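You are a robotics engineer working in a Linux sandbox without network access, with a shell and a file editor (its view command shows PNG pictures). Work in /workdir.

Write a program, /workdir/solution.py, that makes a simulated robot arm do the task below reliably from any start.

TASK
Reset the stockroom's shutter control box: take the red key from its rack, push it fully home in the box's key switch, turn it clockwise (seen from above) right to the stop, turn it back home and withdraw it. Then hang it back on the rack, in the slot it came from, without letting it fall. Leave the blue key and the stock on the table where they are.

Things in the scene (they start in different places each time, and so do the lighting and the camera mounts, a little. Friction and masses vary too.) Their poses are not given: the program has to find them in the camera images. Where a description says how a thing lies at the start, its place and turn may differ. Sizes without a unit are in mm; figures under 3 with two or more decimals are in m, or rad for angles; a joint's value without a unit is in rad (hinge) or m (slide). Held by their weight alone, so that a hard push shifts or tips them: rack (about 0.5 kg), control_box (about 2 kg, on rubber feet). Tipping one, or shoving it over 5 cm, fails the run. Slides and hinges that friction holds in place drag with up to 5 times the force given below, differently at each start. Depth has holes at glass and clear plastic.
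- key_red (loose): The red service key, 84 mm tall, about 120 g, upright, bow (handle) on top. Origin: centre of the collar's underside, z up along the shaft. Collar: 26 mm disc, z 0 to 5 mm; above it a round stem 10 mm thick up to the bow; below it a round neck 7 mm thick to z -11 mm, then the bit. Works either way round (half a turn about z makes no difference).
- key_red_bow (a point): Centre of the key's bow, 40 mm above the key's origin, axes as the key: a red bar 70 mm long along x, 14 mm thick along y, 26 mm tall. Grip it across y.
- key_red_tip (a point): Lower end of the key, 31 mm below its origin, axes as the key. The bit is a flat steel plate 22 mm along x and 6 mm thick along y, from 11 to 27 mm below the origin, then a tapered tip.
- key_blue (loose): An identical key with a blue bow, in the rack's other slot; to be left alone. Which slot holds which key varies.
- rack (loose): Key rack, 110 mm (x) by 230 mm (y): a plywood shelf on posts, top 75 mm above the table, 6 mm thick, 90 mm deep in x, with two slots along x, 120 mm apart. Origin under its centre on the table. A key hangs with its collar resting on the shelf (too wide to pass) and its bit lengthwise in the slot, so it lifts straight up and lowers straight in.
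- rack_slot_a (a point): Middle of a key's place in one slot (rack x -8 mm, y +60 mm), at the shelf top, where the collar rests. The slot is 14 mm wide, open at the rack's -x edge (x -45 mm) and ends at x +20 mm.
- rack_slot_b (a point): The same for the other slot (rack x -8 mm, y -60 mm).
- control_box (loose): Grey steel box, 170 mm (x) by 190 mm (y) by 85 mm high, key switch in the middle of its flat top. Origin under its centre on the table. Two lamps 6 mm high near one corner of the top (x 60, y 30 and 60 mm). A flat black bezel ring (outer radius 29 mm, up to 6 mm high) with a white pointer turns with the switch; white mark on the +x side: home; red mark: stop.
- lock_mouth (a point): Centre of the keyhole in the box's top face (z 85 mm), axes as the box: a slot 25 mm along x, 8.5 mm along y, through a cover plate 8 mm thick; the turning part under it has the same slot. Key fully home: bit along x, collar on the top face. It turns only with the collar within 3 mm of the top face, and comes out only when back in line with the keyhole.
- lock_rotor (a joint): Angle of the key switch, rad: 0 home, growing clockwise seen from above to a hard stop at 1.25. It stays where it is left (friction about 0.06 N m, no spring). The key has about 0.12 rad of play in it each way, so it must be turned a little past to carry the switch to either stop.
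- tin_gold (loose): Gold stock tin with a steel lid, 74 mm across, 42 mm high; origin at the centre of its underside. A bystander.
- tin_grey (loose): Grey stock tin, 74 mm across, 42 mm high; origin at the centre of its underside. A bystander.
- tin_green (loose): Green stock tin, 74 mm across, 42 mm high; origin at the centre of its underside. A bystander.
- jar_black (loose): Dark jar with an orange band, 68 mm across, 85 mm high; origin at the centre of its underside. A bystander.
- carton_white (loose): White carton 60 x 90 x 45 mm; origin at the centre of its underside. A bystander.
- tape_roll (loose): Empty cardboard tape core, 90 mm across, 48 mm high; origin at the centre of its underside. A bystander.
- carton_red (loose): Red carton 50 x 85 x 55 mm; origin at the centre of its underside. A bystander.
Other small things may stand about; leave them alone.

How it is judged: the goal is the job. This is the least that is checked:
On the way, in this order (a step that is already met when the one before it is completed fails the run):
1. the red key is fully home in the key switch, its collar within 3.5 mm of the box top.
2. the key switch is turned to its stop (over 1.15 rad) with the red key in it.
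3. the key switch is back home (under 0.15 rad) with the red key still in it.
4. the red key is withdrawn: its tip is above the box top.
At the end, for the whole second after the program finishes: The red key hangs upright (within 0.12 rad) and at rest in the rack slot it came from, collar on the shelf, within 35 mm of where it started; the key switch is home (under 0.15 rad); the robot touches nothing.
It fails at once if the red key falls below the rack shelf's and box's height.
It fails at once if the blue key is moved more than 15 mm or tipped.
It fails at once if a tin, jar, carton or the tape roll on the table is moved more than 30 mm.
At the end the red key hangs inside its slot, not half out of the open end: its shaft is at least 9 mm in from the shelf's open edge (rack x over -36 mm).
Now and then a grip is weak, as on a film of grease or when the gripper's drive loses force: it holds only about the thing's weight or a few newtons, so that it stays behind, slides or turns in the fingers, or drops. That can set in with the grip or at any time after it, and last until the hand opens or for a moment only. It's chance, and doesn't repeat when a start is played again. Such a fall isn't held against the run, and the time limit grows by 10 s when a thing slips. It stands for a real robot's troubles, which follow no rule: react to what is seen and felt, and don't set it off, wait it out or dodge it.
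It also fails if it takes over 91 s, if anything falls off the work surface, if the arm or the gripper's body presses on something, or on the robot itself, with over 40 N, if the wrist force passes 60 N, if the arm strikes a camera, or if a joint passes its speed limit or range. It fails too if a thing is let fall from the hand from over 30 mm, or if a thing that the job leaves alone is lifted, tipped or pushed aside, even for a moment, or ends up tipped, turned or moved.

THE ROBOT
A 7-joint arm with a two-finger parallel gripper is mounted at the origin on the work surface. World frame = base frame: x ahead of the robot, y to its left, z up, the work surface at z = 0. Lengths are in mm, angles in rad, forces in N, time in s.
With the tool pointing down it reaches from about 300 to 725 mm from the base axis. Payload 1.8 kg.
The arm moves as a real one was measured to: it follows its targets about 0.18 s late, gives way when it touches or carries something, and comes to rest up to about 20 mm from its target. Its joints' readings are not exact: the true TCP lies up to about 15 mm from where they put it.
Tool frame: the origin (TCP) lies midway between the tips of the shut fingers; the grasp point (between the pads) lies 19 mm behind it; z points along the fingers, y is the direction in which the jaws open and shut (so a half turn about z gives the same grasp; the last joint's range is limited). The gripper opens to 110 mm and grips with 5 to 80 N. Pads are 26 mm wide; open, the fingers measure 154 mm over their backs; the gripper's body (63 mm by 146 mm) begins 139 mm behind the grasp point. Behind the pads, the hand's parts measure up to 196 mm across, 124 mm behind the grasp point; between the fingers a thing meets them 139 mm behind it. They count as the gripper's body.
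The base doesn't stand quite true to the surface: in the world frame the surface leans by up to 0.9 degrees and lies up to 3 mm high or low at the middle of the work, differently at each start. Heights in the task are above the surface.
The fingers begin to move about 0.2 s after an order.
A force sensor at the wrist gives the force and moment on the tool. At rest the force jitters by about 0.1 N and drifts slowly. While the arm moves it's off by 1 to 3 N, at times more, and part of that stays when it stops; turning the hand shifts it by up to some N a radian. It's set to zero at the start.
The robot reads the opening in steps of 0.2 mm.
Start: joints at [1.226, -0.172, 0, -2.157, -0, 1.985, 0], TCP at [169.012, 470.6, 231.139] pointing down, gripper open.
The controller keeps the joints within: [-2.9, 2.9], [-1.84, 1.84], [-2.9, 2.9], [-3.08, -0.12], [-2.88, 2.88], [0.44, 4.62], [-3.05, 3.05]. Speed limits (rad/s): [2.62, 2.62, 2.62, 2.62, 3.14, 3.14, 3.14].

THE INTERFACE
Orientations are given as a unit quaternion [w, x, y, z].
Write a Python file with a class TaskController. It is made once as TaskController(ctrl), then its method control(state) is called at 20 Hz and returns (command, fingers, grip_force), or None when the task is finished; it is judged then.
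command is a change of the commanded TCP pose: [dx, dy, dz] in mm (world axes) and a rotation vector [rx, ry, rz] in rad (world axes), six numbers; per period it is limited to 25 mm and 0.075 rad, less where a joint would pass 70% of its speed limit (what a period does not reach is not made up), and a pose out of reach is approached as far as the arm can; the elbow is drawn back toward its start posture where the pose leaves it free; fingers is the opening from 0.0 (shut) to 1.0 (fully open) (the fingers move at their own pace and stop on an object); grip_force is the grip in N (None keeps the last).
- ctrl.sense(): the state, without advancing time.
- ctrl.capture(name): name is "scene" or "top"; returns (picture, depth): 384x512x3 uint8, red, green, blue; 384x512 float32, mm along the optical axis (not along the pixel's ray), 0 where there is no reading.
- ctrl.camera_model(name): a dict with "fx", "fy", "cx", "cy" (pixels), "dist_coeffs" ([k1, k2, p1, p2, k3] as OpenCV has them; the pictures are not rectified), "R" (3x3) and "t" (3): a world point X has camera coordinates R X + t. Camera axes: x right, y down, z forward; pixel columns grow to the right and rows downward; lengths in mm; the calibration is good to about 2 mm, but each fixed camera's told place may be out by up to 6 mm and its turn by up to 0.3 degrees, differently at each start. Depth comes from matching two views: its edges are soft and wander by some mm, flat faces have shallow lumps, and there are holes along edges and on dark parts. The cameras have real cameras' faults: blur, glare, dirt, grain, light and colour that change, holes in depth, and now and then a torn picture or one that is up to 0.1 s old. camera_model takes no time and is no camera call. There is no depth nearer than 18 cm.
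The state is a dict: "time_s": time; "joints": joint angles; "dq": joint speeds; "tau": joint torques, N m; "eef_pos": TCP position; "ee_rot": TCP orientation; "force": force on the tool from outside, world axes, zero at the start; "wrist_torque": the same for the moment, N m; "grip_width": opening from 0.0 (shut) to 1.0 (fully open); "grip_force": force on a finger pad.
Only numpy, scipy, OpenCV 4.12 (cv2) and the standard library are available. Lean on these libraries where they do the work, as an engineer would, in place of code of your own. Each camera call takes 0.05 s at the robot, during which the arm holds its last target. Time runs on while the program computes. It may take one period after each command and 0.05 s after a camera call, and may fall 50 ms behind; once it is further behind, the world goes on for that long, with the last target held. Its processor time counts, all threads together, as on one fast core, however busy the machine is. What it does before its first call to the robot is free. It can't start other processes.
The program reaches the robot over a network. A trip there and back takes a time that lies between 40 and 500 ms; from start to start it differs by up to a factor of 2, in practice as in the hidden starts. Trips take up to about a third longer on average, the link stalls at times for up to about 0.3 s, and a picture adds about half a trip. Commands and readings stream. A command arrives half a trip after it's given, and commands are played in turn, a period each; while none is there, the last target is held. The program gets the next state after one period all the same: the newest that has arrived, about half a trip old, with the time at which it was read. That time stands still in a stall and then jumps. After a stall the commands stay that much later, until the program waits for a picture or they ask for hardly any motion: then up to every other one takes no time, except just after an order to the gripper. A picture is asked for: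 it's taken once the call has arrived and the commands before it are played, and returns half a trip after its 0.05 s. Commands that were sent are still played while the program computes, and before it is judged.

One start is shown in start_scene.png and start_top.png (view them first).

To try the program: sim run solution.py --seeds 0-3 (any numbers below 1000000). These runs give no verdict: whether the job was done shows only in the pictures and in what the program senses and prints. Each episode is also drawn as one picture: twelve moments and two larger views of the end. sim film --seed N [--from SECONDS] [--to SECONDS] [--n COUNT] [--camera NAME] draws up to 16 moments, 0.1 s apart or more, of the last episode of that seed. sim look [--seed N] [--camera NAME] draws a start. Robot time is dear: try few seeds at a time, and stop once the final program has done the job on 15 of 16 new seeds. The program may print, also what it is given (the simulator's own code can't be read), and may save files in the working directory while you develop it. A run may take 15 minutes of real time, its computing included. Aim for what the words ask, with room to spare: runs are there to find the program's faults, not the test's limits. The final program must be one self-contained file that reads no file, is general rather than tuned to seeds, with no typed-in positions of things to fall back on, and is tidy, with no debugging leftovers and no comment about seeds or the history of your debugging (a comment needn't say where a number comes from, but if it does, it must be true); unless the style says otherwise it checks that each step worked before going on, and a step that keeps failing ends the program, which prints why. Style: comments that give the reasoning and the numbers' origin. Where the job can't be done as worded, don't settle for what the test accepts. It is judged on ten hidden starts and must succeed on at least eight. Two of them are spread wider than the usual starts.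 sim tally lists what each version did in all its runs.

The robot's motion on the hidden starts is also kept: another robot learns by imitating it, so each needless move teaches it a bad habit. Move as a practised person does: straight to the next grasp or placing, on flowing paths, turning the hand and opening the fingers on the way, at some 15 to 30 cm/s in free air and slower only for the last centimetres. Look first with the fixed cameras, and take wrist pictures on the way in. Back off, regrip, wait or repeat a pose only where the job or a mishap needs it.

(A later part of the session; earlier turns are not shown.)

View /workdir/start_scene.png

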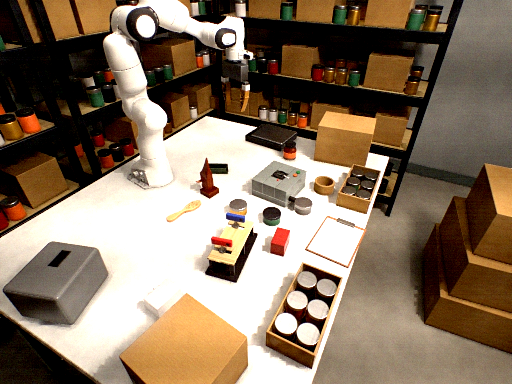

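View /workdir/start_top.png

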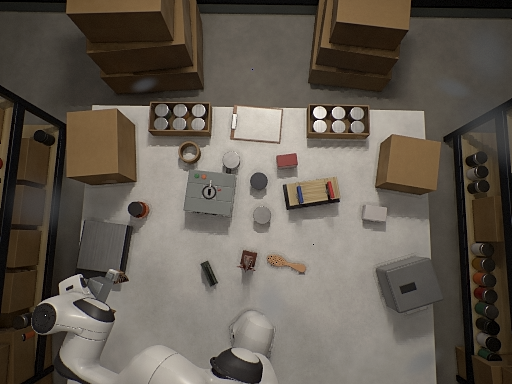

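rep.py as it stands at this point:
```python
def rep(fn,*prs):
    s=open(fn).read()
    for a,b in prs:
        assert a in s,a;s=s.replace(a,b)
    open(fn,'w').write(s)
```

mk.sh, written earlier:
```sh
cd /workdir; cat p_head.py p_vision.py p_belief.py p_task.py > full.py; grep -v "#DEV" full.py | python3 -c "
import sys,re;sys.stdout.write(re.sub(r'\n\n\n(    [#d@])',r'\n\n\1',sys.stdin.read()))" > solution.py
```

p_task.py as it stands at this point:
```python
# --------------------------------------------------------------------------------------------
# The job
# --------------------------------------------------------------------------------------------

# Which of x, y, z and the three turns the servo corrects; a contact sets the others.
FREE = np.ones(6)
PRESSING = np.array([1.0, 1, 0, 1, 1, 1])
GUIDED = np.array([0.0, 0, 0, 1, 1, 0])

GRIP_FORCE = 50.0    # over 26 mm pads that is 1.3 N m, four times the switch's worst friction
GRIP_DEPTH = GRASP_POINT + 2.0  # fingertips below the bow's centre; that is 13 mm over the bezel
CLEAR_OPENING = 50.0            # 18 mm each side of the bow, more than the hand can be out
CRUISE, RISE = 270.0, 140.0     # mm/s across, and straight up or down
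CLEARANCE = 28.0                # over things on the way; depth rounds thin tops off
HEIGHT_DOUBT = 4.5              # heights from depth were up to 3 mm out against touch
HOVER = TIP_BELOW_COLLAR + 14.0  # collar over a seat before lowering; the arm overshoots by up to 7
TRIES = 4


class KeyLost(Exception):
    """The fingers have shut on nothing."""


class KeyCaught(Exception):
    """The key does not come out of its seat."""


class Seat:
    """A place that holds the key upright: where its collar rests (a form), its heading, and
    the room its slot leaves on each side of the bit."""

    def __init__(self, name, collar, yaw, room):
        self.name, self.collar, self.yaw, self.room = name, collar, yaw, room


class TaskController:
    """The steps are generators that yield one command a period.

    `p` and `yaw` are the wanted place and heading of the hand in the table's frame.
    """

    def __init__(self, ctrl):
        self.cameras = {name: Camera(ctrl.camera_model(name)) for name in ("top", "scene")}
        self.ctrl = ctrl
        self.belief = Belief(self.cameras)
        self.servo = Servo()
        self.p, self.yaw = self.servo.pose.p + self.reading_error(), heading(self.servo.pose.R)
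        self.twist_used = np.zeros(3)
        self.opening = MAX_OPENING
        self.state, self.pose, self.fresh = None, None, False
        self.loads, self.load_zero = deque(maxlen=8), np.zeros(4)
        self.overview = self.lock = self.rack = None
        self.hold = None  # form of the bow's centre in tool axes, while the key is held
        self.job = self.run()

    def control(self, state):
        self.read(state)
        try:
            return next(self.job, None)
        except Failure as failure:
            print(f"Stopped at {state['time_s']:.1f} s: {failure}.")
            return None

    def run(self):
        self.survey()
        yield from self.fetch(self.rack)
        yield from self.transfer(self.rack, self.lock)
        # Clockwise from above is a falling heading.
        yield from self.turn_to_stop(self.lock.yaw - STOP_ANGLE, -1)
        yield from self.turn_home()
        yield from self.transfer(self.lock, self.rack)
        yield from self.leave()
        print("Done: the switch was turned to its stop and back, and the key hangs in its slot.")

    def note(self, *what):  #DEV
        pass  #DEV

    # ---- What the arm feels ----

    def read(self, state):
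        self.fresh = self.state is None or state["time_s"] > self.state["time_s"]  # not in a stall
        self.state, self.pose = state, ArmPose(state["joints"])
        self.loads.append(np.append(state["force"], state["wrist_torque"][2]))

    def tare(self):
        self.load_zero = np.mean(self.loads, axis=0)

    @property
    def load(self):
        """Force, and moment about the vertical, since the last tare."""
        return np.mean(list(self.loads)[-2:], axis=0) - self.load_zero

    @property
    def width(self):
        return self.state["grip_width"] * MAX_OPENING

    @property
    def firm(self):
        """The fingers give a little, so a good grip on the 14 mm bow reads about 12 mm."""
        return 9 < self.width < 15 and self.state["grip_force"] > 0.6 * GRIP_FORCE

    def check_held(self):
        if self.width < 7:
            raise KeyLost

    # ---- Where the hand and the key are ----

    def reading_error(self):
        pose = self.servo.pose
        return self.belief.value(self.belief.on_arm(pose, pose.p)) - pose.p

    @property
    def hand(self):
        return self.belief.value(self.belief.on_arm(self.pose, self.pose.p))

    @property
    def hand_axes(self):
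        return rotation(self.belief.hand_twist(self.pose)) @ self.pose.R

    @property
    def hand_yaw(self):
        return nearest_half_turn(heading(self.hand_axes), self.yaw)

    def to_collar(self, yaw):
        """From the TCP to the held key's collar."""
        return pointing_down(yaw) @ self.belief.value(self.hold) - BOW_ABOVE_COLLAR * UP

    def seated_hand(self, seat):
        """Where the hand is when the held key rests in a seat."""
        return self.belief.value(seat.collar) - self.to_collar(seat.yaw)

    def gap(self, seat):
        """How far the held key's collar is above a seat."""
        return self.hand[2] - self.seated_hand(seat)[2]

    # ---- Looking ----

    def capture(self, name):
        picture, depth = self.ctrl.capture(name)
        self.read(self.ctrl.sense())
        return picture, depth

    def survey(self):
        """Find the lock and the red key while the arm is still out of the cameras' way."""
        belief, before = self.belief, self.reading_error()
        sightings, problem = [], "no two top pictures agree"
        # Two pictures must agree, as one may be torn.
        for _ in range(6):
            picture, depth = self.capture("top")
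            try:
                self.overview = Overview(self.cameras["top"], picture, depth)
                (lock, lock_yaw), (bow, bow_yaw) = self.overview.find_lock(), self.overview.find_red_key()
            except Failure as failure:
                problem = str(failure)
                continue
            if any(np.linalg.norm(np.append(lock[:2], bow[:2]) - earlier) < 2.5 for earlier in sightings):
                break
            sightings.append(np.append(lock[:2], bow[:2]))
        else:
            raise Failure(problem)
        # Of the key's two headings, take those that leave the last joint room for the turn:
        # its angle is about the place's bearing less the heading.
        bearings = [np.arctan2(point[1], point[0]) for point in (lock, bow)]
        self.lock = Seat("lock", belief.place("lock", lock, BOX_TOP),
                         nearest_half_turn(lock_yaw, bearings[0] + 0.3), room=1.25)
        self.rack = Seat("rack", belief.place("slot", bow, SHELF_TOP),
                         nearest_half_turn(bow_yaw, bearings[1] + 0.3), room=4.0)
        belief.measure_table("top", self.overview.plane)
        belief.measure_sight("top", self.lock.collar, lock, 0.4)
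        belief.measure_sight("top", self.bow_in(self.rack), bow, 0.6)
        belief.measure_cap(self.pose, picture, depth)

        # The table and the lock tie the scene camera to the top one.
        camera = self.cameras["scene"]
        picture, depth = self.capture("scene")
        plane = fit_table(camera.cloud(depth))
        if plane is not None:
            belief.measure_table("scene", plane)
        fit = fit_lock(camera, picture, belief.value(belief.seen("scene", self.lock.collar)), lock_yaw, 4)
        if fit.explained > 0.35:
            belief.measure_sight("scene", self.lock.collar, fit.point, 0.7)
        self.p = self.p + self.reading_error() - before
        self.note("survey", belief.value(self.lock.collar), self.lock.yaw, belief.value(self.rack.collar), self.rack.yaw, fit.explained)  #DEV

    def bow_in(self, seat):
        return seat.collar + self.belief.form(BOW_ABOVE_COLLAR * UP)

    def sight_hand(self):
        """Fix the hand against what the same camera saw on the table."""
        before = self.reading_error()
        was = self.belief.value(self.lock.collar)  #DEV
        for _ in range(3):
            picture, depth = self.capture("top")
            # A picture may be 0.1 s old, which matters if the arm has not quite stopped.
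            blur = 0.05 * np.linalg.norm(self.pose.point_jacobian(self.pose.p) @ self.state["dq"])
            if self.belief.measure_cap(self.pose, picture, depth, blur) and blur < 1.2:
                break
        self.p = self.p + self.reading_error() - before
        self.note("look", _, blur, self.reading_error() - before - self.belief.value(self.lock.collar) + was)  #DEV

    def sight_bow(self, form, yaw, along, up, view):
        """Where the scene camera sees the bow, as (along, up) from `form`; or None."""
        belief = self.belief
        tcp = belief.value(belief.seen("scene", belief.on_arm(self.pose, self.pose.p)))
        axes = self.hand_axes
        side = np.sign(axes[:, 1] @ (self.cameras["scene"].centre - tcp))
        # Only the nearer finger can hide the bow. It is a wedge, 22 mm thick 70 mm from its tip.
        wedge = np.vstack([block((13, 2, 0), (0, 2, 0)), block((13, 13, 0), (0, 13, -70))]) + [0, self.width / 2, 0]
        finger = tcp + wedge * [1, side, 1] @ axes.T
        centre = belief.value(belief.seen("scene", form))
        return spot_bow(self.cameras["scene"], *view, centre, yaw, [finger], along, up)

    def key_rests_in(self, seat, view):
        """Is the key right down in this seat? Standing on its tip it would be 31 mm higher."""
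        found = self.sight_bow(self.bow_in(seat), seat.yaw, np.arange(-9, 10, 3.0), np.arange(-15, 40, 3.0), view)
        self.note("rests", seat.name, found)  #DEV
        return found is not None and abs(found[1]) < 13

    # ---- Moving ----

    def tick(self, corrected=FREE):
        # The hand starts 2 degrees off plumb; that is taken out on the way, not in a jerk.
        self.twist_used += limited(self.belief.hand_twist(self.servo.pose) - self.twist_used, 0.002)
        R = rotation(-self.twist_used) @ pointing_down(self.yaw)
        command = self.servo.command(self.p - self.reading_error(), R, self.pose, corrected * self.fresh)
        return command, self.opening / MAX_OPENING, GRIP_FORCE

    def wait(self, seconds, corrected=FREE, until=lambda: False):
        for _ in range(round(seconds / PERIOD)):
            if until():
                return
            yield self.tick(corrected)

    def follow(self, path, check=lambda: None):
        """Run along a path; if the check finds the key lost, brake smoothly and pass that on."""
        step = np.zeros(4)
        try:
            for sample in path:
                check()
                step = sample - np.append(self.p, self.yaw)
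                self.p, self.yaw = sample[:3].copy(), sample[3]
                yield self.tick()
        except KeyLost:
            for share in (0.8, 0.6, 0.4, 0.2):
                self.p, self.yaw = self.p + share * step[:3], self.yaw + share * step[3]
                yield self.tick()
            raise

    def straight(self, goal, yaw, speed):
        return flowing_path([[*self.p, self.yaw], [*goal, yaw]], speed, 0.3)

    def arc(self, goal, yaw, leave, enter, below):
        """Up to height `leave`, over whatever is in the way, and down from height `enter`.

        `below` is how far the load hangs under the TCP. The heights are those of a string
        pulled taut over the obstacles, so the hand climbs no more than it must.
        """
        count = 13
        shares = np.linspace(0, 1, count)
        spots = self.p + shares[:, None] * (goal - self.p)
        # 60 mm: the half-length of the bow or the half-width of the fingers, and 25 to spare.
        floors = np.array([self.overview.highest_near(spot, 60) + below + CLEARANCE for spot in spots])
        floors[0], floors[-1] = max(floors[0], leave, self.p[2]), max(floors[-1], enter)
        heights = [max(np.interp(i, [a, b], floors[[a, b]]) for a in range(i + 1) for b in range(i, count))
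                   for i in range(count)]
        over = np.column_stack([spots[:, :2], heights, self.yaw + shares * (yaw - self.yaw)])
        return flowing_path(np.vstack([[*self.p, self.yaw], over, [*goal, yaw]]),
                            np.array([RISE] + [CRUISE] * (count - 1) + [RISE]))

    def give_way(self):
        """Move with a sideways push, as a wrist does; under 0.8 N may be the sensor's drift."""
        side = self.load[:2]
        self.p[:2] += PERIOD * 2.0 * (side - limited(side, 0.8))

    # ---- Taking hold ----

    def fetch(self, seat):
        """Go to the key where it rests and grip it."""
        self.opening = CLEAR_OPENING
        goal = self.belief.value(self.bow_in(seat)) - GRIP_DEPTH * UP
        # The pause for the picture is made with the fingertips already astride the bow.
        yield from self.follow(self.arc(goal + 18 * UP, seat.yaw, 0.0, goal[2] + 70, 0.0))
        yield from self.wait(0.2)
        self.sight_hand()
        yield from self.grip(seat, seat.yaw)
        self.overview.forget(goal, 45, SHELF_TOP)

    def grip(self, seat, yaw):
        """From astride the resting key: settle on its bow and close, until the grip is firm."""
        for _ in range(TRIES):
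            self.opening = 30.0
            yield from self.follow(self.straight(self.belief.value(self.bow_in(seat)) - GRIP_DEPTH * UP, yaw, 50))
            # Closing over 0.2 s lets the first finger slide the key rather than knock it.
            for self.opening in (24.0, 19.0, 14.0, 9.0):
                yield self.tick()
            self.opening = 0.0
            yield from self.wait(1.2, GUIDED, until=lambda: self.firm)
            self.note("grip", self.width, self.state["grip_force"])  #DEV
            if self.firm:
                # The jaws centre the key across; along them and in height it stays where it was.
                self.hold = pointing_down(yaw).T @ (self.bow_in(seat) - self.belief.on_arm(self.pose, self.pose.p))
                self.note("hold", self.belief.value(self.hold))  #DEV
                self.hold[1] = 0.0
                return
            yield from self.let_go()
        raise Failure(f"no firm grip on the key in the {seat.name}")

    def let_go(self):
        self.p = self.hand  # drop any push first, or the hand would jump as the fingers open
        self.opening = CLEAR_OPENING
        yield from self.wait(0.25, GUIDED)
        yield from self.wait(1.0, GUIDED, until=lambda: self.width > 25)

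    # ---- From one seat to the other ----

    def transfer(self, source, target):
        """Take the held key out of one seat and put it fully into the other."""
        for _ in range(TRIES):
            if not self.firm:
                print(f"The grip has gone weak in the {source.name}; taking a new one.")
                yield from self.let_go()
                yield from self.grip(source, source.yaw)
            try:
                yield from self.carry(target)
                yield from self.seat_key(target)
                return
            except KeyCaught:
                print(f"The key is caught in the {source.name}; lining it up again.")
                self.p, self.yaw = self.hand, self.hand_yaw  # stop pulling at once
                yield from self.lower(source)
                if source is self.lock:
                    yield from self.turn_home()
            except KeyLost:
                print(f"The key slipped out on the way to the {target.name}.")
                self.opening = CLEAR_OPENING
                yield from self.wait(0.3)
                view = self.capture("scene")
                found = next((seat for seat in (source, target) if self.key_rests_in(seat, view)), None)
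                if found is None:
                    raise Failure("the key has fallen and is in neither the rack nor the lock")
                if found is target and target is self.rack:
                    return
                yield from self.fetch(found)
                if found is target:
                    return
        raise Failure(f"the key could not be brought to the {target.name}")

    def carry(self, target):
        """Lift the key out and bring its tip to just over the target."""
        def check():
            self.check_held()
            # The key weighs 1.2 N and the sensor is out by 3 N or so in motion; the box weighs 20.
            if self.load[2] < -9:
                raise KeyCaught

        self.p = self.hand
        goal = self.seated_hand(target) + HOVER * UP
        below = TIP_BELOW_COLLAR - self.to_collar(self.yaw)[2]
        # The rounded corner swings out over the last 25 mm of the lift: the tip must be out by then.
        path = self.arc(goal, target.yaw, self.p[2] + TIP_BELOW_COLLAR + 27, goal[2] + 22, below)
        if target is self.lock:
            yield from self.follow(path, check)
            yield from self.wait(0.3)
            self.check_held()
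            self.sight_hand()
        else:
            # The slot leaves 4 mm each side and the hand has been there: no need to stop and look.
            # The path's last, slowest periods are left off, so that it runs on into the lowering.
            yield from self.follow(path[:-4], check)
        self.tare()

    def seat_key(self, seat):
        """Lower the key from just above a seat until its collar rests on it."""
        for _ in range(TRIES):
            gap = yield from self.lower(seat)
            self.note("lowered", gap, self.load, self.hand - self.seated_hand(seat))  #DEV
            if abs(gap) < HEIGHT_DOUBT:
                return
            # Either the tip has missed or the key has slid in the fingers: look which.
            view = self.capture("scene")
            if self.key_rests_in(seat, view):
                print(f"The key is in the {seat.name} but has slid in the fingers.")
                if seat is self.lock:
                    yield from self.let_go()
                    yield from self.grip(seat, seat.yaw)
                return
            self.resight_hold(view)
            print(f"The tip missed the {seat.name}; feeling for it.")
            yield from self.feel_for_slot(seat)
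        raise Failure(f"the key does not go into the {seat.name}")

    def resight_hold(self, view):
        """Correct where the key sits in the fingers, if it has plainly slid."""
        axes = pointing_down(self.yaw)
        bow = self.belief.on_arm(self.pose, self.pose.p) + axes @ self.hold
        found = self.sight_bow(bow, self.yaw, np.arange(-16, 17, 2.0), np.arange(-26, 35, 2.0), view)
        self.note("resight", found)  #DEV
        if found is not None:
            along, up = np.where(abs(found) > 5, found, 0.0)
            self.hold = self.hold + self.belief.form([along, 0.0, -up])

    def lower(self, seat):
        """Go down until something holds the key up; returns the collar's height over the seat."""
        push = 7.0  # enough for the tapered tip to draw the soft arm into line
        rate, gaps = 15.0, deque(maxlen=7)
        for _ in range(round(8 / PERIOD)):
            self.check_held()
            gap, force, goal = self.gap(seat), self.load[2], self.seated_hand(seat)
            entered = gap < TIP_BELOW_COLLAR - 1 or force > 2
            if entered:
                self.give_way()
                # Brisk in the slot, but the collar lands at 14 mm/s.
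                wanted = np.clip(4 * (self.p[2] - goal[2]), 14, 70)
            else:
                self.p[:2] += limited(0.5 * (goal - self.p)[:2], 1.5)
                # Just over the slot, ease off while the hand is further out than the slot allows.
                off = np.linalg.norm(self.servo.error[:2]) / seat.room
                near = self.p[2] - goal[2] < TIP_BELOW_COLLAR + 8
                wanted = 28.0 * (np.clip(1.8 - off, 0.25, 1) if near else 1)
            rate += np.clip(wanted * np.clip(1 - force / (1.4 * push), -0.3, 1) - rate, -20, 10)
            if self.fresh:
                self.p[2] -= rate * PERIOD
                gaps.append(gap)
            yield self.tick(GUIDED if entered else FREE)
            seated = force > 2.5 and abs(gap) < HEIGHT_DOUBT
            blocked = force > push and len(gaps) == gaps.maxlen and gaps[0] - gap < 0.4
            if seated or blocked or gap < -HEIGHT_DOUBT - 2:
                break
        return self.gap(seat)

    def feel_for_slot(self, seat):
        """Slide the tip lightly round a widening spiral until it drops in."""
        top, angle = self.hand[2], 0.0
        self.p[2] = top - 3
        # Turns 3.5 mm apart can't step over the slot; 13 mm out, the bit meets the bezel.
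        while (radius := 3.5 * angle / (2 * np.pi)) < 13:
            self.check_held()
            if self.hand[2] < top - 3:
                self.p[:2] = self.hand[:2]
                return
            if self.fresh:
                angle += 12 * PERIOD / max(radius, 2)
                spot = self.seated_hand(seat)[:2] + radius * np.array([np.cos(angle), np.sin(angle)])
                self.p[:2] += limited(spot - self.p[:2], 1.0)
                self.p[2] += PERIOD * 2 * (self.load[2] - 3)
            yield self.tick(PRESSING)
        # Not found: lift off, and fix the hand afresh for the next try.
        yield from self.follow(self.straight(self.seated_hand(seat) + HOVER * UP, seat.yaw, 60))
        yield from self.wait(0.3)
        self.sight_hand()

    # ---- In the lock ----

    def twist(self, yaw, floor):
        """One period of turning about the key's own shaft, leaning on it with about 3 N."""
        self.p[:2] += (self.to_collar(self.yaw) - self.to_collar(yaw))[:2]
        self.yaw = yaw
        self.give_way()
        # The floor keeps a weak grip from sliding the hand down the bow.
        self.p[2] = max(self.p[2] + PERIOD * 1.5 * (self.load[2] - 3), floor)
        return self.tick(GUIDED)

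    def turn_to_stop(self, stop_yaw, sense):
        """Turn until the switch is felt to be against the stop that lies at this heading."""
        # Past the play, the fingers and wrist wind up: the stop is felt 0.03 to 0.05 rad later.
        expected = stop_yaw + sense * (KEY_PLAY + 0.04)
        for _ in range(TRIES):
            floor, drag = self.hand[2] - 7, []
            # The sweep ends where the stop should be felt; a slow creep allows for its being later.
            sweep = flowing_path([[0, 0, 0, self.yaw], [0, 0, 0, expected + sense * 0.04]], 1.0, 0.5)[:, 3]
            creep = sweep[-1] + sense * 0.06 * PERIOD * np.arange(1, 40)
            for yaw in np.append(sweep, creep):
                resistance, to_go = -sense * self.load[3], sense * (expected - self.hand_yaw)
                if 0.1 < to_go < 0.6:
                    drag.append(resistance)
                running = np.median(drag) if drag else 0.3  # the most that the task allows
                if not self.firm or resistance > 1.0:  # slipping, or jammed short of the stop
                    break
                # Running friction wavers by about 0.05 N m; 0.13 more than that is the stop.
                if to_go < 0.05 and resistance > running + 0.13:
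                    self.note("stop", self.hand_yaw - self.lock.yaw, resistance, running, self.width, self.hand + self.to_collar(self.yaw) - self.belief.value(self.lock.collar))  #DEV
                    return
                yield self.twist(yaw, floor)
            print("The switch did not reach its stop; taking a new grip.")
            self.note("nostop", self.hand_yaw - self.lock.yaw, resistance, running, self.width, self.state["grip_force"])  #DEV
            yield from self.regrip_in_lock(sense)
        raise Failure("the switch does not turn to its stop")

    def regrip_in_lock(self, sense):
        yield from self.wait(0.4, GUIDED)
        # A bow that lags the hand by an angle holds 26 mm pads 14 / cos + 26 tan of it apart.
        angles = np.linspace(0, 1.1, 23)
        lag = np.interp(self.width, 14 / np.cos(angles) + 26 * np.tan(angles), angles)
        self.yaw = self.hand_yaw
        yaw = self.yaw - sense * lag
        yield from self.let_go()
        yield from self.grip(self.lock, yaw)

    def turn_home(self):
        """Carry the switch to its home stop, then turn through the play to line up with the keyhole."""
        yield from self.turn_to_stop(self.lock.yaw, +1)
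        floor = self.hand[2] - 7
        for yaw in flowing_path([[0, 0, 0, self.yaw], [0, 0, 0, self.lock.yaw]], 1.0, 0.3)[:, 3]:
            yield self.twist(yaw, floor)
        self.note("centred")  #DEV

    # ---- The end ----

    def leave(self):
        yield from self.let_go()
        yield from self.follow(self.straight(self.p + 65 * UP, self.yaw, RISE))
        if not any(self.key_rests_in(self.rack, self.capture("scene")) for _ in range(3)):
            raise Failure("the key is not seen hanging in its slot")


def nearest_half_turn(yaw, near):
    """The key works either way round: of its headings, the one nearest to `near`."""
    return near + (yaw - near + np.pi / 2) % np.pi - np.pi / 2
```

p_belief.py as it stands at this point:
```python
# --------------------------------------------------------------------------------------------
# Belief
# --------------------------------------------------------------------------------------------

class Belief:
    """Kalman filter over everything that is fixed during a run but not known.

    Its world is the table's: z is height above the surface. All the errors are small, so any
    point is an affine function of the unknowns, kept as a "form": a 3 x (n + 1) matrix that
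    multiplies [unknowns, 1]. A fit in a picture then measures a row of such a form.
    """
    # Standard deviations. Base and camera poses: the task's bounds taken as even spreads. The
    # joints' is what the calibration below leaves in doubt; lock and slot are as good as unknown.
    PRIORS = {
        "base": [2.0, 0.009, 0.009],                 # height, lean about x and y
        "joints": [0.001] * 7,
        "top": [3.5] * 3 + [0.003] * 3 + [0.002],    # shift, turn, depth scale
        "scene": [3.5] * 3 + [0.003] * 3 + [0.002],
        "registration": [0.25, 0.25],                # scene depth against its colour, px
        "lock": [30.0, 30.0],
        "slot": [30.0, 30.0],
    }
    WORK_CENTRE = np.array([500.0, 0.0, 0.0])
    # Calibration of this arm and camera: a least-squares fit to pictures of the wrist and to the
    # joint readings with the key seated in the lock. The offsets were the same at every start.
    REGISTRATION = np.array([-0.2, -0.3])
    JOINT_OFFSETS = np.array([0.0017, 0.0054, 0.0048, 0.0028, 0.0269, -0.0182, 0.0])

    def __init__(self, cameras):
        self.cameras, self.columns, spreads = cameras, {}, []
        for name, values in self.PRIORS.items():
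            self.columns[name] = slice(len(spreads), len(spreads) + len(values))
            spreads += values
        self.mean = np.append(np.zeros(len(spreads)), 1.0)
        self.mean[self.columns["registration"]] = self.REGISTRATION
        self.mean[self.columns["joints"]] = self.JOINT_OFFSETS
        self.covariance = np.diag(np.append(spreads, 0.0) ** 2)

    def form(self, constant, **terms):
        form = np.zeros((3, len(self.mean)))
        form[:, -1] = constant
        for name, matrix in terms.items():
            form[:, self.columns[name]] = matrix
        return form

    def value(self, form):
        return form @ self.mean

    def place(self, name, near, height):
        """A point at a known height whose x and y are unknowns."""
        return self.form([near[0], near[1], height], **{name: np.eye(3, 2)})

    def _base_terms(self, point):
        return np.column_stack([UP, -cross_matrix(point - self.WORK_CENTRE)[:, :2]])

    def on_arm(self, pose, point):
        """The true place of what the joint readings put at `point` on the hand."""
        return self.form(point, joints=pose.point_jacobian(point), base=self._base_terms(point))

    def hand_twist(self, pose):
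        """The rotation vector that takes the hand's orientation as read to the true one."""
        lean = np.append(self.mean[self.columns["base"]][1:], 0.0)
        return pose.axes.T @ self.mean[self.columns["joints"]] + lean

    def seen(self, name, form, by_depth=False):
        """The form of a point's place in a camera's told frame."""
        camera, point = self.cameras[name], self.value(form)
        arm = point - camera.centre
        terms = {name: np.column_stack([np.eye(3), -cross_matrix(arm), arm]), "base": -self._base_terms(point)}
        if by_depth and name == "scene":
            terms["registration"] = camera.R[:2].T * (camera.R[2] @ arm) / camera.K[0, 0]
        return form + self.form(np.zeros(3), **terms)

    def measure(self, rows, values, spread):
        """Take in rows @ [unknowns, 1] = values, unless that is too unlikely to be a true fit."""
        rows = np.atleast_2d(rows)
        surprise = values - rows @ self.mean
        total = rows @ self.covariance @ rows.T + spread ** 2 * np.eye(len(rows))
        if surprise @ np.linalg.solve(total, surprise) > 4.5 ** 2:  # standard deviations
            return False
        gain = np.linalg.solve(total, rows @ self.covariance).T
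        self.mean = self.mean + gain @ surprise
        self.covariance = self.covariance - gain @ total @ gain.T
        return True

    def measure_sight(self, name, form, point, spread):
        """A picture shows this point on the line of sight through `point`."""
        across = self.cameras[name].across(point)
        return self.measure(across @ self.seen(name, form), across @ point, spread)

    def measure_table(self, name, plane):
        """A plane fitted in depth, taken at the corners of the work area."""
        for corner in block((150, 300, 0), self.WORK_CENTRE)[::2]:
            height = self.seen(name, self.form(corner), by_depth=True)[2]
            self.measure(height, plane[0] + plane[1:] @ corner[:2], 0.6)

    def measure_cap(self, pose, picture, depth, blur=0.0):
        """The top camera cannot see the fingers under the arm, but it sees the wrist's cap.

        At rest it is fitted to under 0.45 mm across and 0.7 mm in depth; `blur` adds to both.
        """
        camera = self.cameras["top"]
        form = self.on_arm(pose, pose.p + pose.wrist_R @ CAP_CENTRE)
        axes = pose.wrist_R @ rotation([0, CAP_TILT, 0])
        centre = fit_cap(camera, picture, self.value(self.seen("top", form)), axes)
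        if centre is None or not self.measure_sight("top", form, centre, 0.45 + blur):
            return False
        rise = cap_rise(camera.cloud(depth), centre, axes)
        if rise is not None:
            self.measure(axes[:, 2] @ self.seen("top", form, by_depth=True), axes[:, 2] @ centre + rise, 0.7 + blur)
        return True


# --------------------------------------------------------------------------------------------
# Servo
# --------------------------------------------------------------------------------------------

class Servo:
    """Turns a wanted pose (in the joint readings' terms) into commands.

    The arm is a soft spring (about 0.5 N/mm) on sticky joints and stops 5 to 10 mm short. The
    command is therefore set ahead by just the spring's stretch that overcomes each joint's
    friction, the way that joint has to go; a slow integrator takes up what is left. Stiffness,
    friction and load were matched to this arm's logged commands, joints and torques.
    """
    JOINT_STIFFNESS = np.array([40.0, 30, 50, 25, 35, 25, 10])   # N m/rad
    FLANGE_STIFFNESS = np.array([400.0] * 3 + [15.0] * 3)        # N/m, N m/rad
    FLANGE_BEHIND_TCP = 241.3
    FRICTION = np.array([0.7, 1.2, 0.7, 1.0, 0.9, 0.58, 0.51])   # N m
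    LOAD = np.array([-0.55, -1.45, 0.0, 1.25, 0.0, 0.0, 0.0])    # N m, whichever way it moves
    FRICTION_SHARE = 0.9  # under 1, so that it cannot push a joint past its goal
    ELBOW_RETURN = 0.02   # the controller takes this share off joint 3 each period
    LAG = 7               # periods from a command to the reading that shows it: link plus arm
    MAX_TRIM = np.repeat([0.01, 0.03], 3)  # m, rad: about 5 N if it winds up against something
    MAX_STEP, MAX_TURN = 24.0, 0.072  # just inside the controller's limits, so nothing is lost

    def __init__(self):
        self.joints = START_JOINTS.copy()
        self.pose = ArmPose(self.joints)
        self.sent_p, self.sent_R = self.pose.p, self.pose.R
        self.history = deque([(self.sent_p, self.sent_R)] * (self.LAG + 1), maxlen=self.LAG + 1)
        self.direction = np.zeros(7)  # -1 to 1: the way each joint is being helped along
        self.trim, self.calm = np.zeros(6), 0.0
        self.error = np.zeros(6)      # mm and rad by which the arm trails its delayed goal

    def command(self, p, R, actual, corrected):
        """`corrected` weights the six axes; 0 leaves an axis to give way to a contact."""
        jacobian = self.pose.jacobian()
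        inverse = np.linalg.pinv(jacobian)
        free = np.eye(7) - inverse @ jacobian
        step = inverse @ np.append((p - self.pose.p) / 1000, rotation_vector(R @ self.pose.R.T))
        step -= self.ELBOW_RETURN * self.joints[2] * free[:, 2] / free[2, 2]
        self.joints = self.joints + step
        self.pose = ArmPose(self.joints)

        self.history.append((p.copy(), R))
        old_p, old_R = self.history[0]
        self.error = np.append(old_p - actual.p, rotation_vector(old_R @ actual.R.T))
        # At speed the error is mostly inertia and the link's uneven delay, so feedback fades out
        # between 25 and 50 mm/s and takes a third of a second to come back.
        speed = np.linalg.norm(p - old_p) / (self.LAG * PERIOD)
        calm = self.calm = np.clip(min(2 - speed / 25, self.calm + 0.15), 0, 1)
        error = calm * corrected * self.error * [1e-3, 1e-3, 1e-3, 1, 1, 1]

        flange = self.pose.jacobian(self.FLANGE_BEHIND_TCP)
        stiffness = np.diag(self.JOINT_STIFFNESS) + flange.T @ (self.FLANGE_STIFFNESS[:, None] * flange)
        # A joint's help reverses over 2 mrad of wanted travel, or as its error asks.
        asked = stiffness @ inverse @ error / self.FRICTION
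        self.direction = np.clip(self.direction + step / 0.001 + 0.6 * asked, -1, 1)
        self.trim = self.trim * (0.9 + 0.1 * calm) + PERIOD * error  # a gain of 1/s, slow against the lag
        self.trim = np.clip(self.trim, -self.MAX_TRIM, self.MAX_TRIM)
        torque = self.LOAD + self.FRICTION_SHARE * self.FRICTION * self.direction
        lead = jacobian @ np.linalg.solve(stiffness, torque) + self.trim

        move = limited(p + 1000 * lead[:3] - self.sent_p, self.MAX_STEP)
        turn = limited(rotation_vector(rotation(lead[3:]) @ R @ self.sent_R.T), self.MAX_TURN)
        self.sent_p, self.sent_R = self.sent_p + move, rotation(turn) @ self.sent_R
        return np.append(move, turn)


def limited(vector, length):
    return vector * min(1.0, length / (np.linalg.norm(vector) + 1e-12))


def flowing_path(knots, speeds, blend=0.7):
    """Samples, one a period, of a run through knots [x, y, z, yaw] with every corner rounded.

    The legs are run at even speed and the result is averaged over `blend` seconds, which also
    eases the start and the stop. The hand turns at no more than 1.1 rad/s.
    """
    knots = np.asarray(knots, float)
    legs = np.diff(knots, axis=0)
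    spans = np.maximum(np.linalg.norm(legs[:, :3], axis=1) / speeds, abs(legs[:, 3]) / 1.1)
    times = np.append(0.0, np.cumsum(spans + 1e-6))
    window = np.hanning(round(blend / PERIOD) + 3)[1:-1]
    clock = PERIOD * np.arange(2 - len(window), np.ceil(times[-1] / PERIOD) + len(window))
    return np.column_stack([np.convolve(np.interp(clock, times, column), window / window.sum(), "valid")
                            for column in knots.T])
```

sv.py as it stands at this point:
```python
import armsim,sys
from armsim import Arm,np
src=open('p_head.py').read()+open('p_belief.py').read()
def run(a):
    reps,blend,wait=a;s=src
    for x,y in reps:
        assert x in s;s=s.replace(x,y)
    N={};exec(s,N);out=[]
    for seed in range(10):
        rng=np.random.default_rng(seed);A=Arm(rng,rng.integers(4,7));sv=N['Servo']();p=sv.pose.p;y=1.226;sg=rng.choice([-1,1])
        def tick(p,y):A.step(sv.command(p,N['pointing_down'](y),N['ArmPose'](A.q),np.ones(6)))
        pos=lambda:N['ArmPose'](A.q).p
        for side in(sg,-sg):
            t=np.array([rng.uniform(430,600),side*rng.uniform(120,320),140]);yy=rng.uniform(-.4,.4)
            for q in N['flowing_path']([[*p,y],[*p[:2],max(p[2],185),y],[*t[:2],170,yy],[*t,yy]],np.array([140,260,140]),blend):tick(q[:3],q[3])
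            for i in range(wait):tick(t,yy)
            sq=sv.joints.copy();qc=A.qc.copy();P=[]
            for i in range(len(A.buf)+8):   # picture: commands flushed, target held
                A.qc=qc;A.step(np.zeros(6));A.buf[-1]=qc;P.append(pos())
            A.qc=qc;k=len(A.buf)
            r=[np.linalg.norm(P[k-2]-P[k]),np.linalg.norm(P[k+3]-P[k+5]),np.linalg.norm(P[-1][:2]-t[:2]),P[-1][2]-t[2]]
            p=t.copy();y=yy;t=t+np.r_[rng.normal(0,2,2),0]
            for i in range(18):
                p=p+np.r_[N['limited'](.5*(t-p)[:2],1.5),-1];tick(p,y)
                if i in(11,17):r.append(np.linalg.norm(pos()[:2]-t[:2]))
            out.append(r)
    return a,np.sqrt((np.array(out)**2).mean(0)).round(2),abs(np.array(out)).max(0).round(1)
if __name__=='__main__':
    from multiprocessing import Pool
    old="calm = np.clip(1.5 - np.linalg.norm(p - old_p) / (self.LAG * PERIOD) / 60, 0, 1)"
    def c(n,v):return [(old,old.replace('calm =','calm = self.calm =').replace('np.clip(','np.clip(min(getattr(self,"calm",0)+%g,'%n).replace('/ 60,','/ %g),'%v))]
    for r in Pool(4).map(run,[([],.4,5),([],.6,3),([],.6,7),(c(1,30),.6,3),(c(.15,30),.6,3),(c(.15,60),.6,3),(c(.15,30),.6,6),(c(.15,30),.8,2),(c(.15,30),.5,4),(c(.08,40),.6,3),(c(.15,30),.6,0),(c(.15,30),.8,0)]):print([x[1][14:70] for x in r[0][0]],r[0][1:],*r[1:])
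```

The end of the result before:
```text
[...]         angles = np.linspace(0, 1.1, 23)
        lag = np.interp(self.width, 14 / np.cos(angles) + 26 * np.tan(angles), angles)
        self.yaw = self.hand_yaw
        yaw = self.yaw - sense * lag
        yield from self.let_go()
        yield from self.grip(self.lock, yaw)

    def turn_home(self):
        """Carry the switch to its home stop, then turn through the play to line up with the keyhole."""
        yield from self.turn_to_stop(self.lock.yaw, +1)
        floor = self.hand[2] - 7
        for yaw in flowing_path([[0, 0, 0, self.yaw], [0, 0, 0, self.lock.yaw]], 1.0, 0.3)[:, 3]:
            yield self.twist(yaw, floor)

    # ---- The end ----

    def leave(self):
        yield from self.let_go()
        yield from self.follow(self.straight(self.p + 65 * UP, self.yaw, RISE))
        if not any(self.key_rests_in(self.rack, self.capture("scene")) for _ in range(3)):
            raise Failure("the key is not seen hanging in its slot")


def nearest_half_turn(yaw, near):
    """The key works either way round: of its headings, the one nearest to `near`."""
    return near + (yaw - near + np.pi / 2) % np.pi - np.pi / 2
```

```bash
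cd /workdir; python3 - <<'E'
from rep import rep
s=open('p_task.py').read()
a=s.index("        # Of the key's two headings");b=s.index('        belief.measure_table("top"')
s=s[:a]+'''        bow_yaw, lock_yaw = choose_headings(self.yaw, bow, bow_yaw, lock, lock_yaw)
        self.lock = Seat("lock", belief.place("lock", lock, BOX_TOP), lock_yaw, room=1.25)
        self.rack = Seat("rack", belief.place("slot", bow, SHELF_TOP), bow_yaw, room=4.0)
'''+s[b:]
s=s.replace("bow_yaw, lock_yaw = choose_headings(self.yaw, bow, bow_yaw, lock, lock_yaw)","rack_heading, lock_heading = choose_headings(self.yaw, bow, bow_yaw, lock, lock_yaw)").replace("BOX_TOP), lock_yaw, room","BOX_TOP), lock_heading, room").replace("SHELF_TOP), bow_yaw, room","SHELF_TOP), rack_heading, room")
s+='''

def choose_headings(start, bow, bow_yaw, lock, lock_yaw):
    """The hand's headings at the rack and the lock that need the least turning all told.

    The last joint's angle is about a place's bearing less the heading. It must stay within
    2.9 rad (its limit is 3.05), also through the 1.5 rad that turning the key adds.
    """
    def within_range(place, yaw, extra):
        joint = np.arctan2(place[1], place[0]) - yaw
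        return -2.7 < joint < 2.9 - extra  # the home stop takes it 0.2 rad the other way

    half_turns = np.pi * np.arange(-2, 3)
    pairs = [(a, b) for a in bow_yaw + half_turns if within_range(bow, a, 0.0)
             for b in lock_yaw + half_turns if within_range(lock, b, 1.5)]
    return min(pairs, key=lambda pair: abs(pair[0] - start) + 2 * abs(pair[1] - pair[0]))
'''
open('p_task.py','w').write(s)
rep('p_task.py',("class KeyLost(Exception)","class KeyLost(Failure)"),("class KeyCaught(Exception)","class KeyCaught(Failure)"),("raise KeyLost\n",'raise KeyLost("the key has slipped out of the fingers")\n'),("raise KeyCaught\n",'raise KeyCaught("the key does not come free")\n'),
("""            for self.opening in (24.0, 19.0, 14.0, 9.0):
""","""            for opening in (24.0, 19.0, 14.0, 9.0):
                self.opening = opening
"""),
("""It is a wedge, 22 mm thick 70 mm from its tip.
        wedge = np.vstack([block((13, 2, 0), (0, 2, 0)), block((13, 13, 0), (0, 13, -70))]) + [0, self.width / 2, 0]
        finger = tcp + wedge * [1, side, 1] @ axes.T""","""It is a wedge, some 26 mm thick 70 mm from its tip.
        wedge = np.vstack([block((13, 2, 0), (0, 2, 0)), block((13, 13, 0), (0, 13, -70))])
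        finger = tcp + (wedge + [0, self.width / 2, 0]) * [1, side, 1] @ axes.T"""),
("heights from depth were up to 3 mm out against touch","heights from depth differ from touch by up to 3 mm"),
("GRIP_FORCE = 50.0    #","GRIP_FORCE = 50.0               #"),("GRIP_DEPTH = GRASP_POINT + 2.0  #","GRIP_DEPTH = GRASP_POINT + 2.0  #"),("HOVER = TIP_BELOW_COLLAR + 14.0  #","HOVER = TIP_BELOW_COLLAR + 14   #"),
("""            if any(np.linalg.norm(np.append(lock[:2], bow[:2]) - earlier) < 2.5 for earlier in sightings):
                break
            sightings.append(np.append(lock[:2], bow[:2]))""","""            places = np.append(lock[:2], bow[:2])
            if any(np.linalg.norm(places - earlier) < 2.5 for earlier in sightings):
                break
            sightings.append(places)"""),
("        self.twist_used = np.zeros(3)\n","        self.tilt_taken_out = np.zeros(3)\n"),("self.twist_used","self.tilt_taken_out"),("hand_twist","hand_tilt"))
rep('p_belief.py',("hand_twist","hand_tilt"),("The offsets were the same at every start.","They belong to the robot, not to a start."),
("""            self.measure(axes[:, 2] @ self.seen("top", form, by_depth=True), axes[:, 2] @ centre + rise, 0.7 + blur)""","""            normal = axes[:, 2]
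            self.measure(normal @ self.seen("top", form, by_depth=True), normal @ centre + rise, 0.7 + blur)"""))
E
sh mk.sh; cat > t9.py <<'E'
exec(open('replay.py').read())
S=ShapeFit.__init__
def I(s,*a,**k):
    S(s,*a,**k);print(a[2],'->',s.point,'%.2f'%s.explained,s.turn)
ShapeFit.__init__=I
d=pickle.load(open('cal/r5.pkl','rb'));C=Camera(d['m']['top']);im,dp=d['pics'][0][1]
for x in(im,cv2.GaussianBlur(im,(0,0),1.1)):
    try:print(Overview(C,x,dp).find_lock())
    except Failure as e:print(e)
E
python3 t9.py
```

```text
[468.59 368.06  88.01] -> [470.64 373.8   89.83] 0.19 0.0
[470.81 374.31  88.07] -> [470.85 374.18  88.04] 0.71 -0.0008753215194454471
(array([470.84, 374.17,  88.07]), np.float64(-0.3224679751092361))
[468.59 368.06  88.01] -> [452.1  358.11  83.67] 0.21 0.0
[451.76 356.94  87.93] -> [451.77 355.99  87.67] 0.22 -0.23227365604098194
the control box is not in view
```

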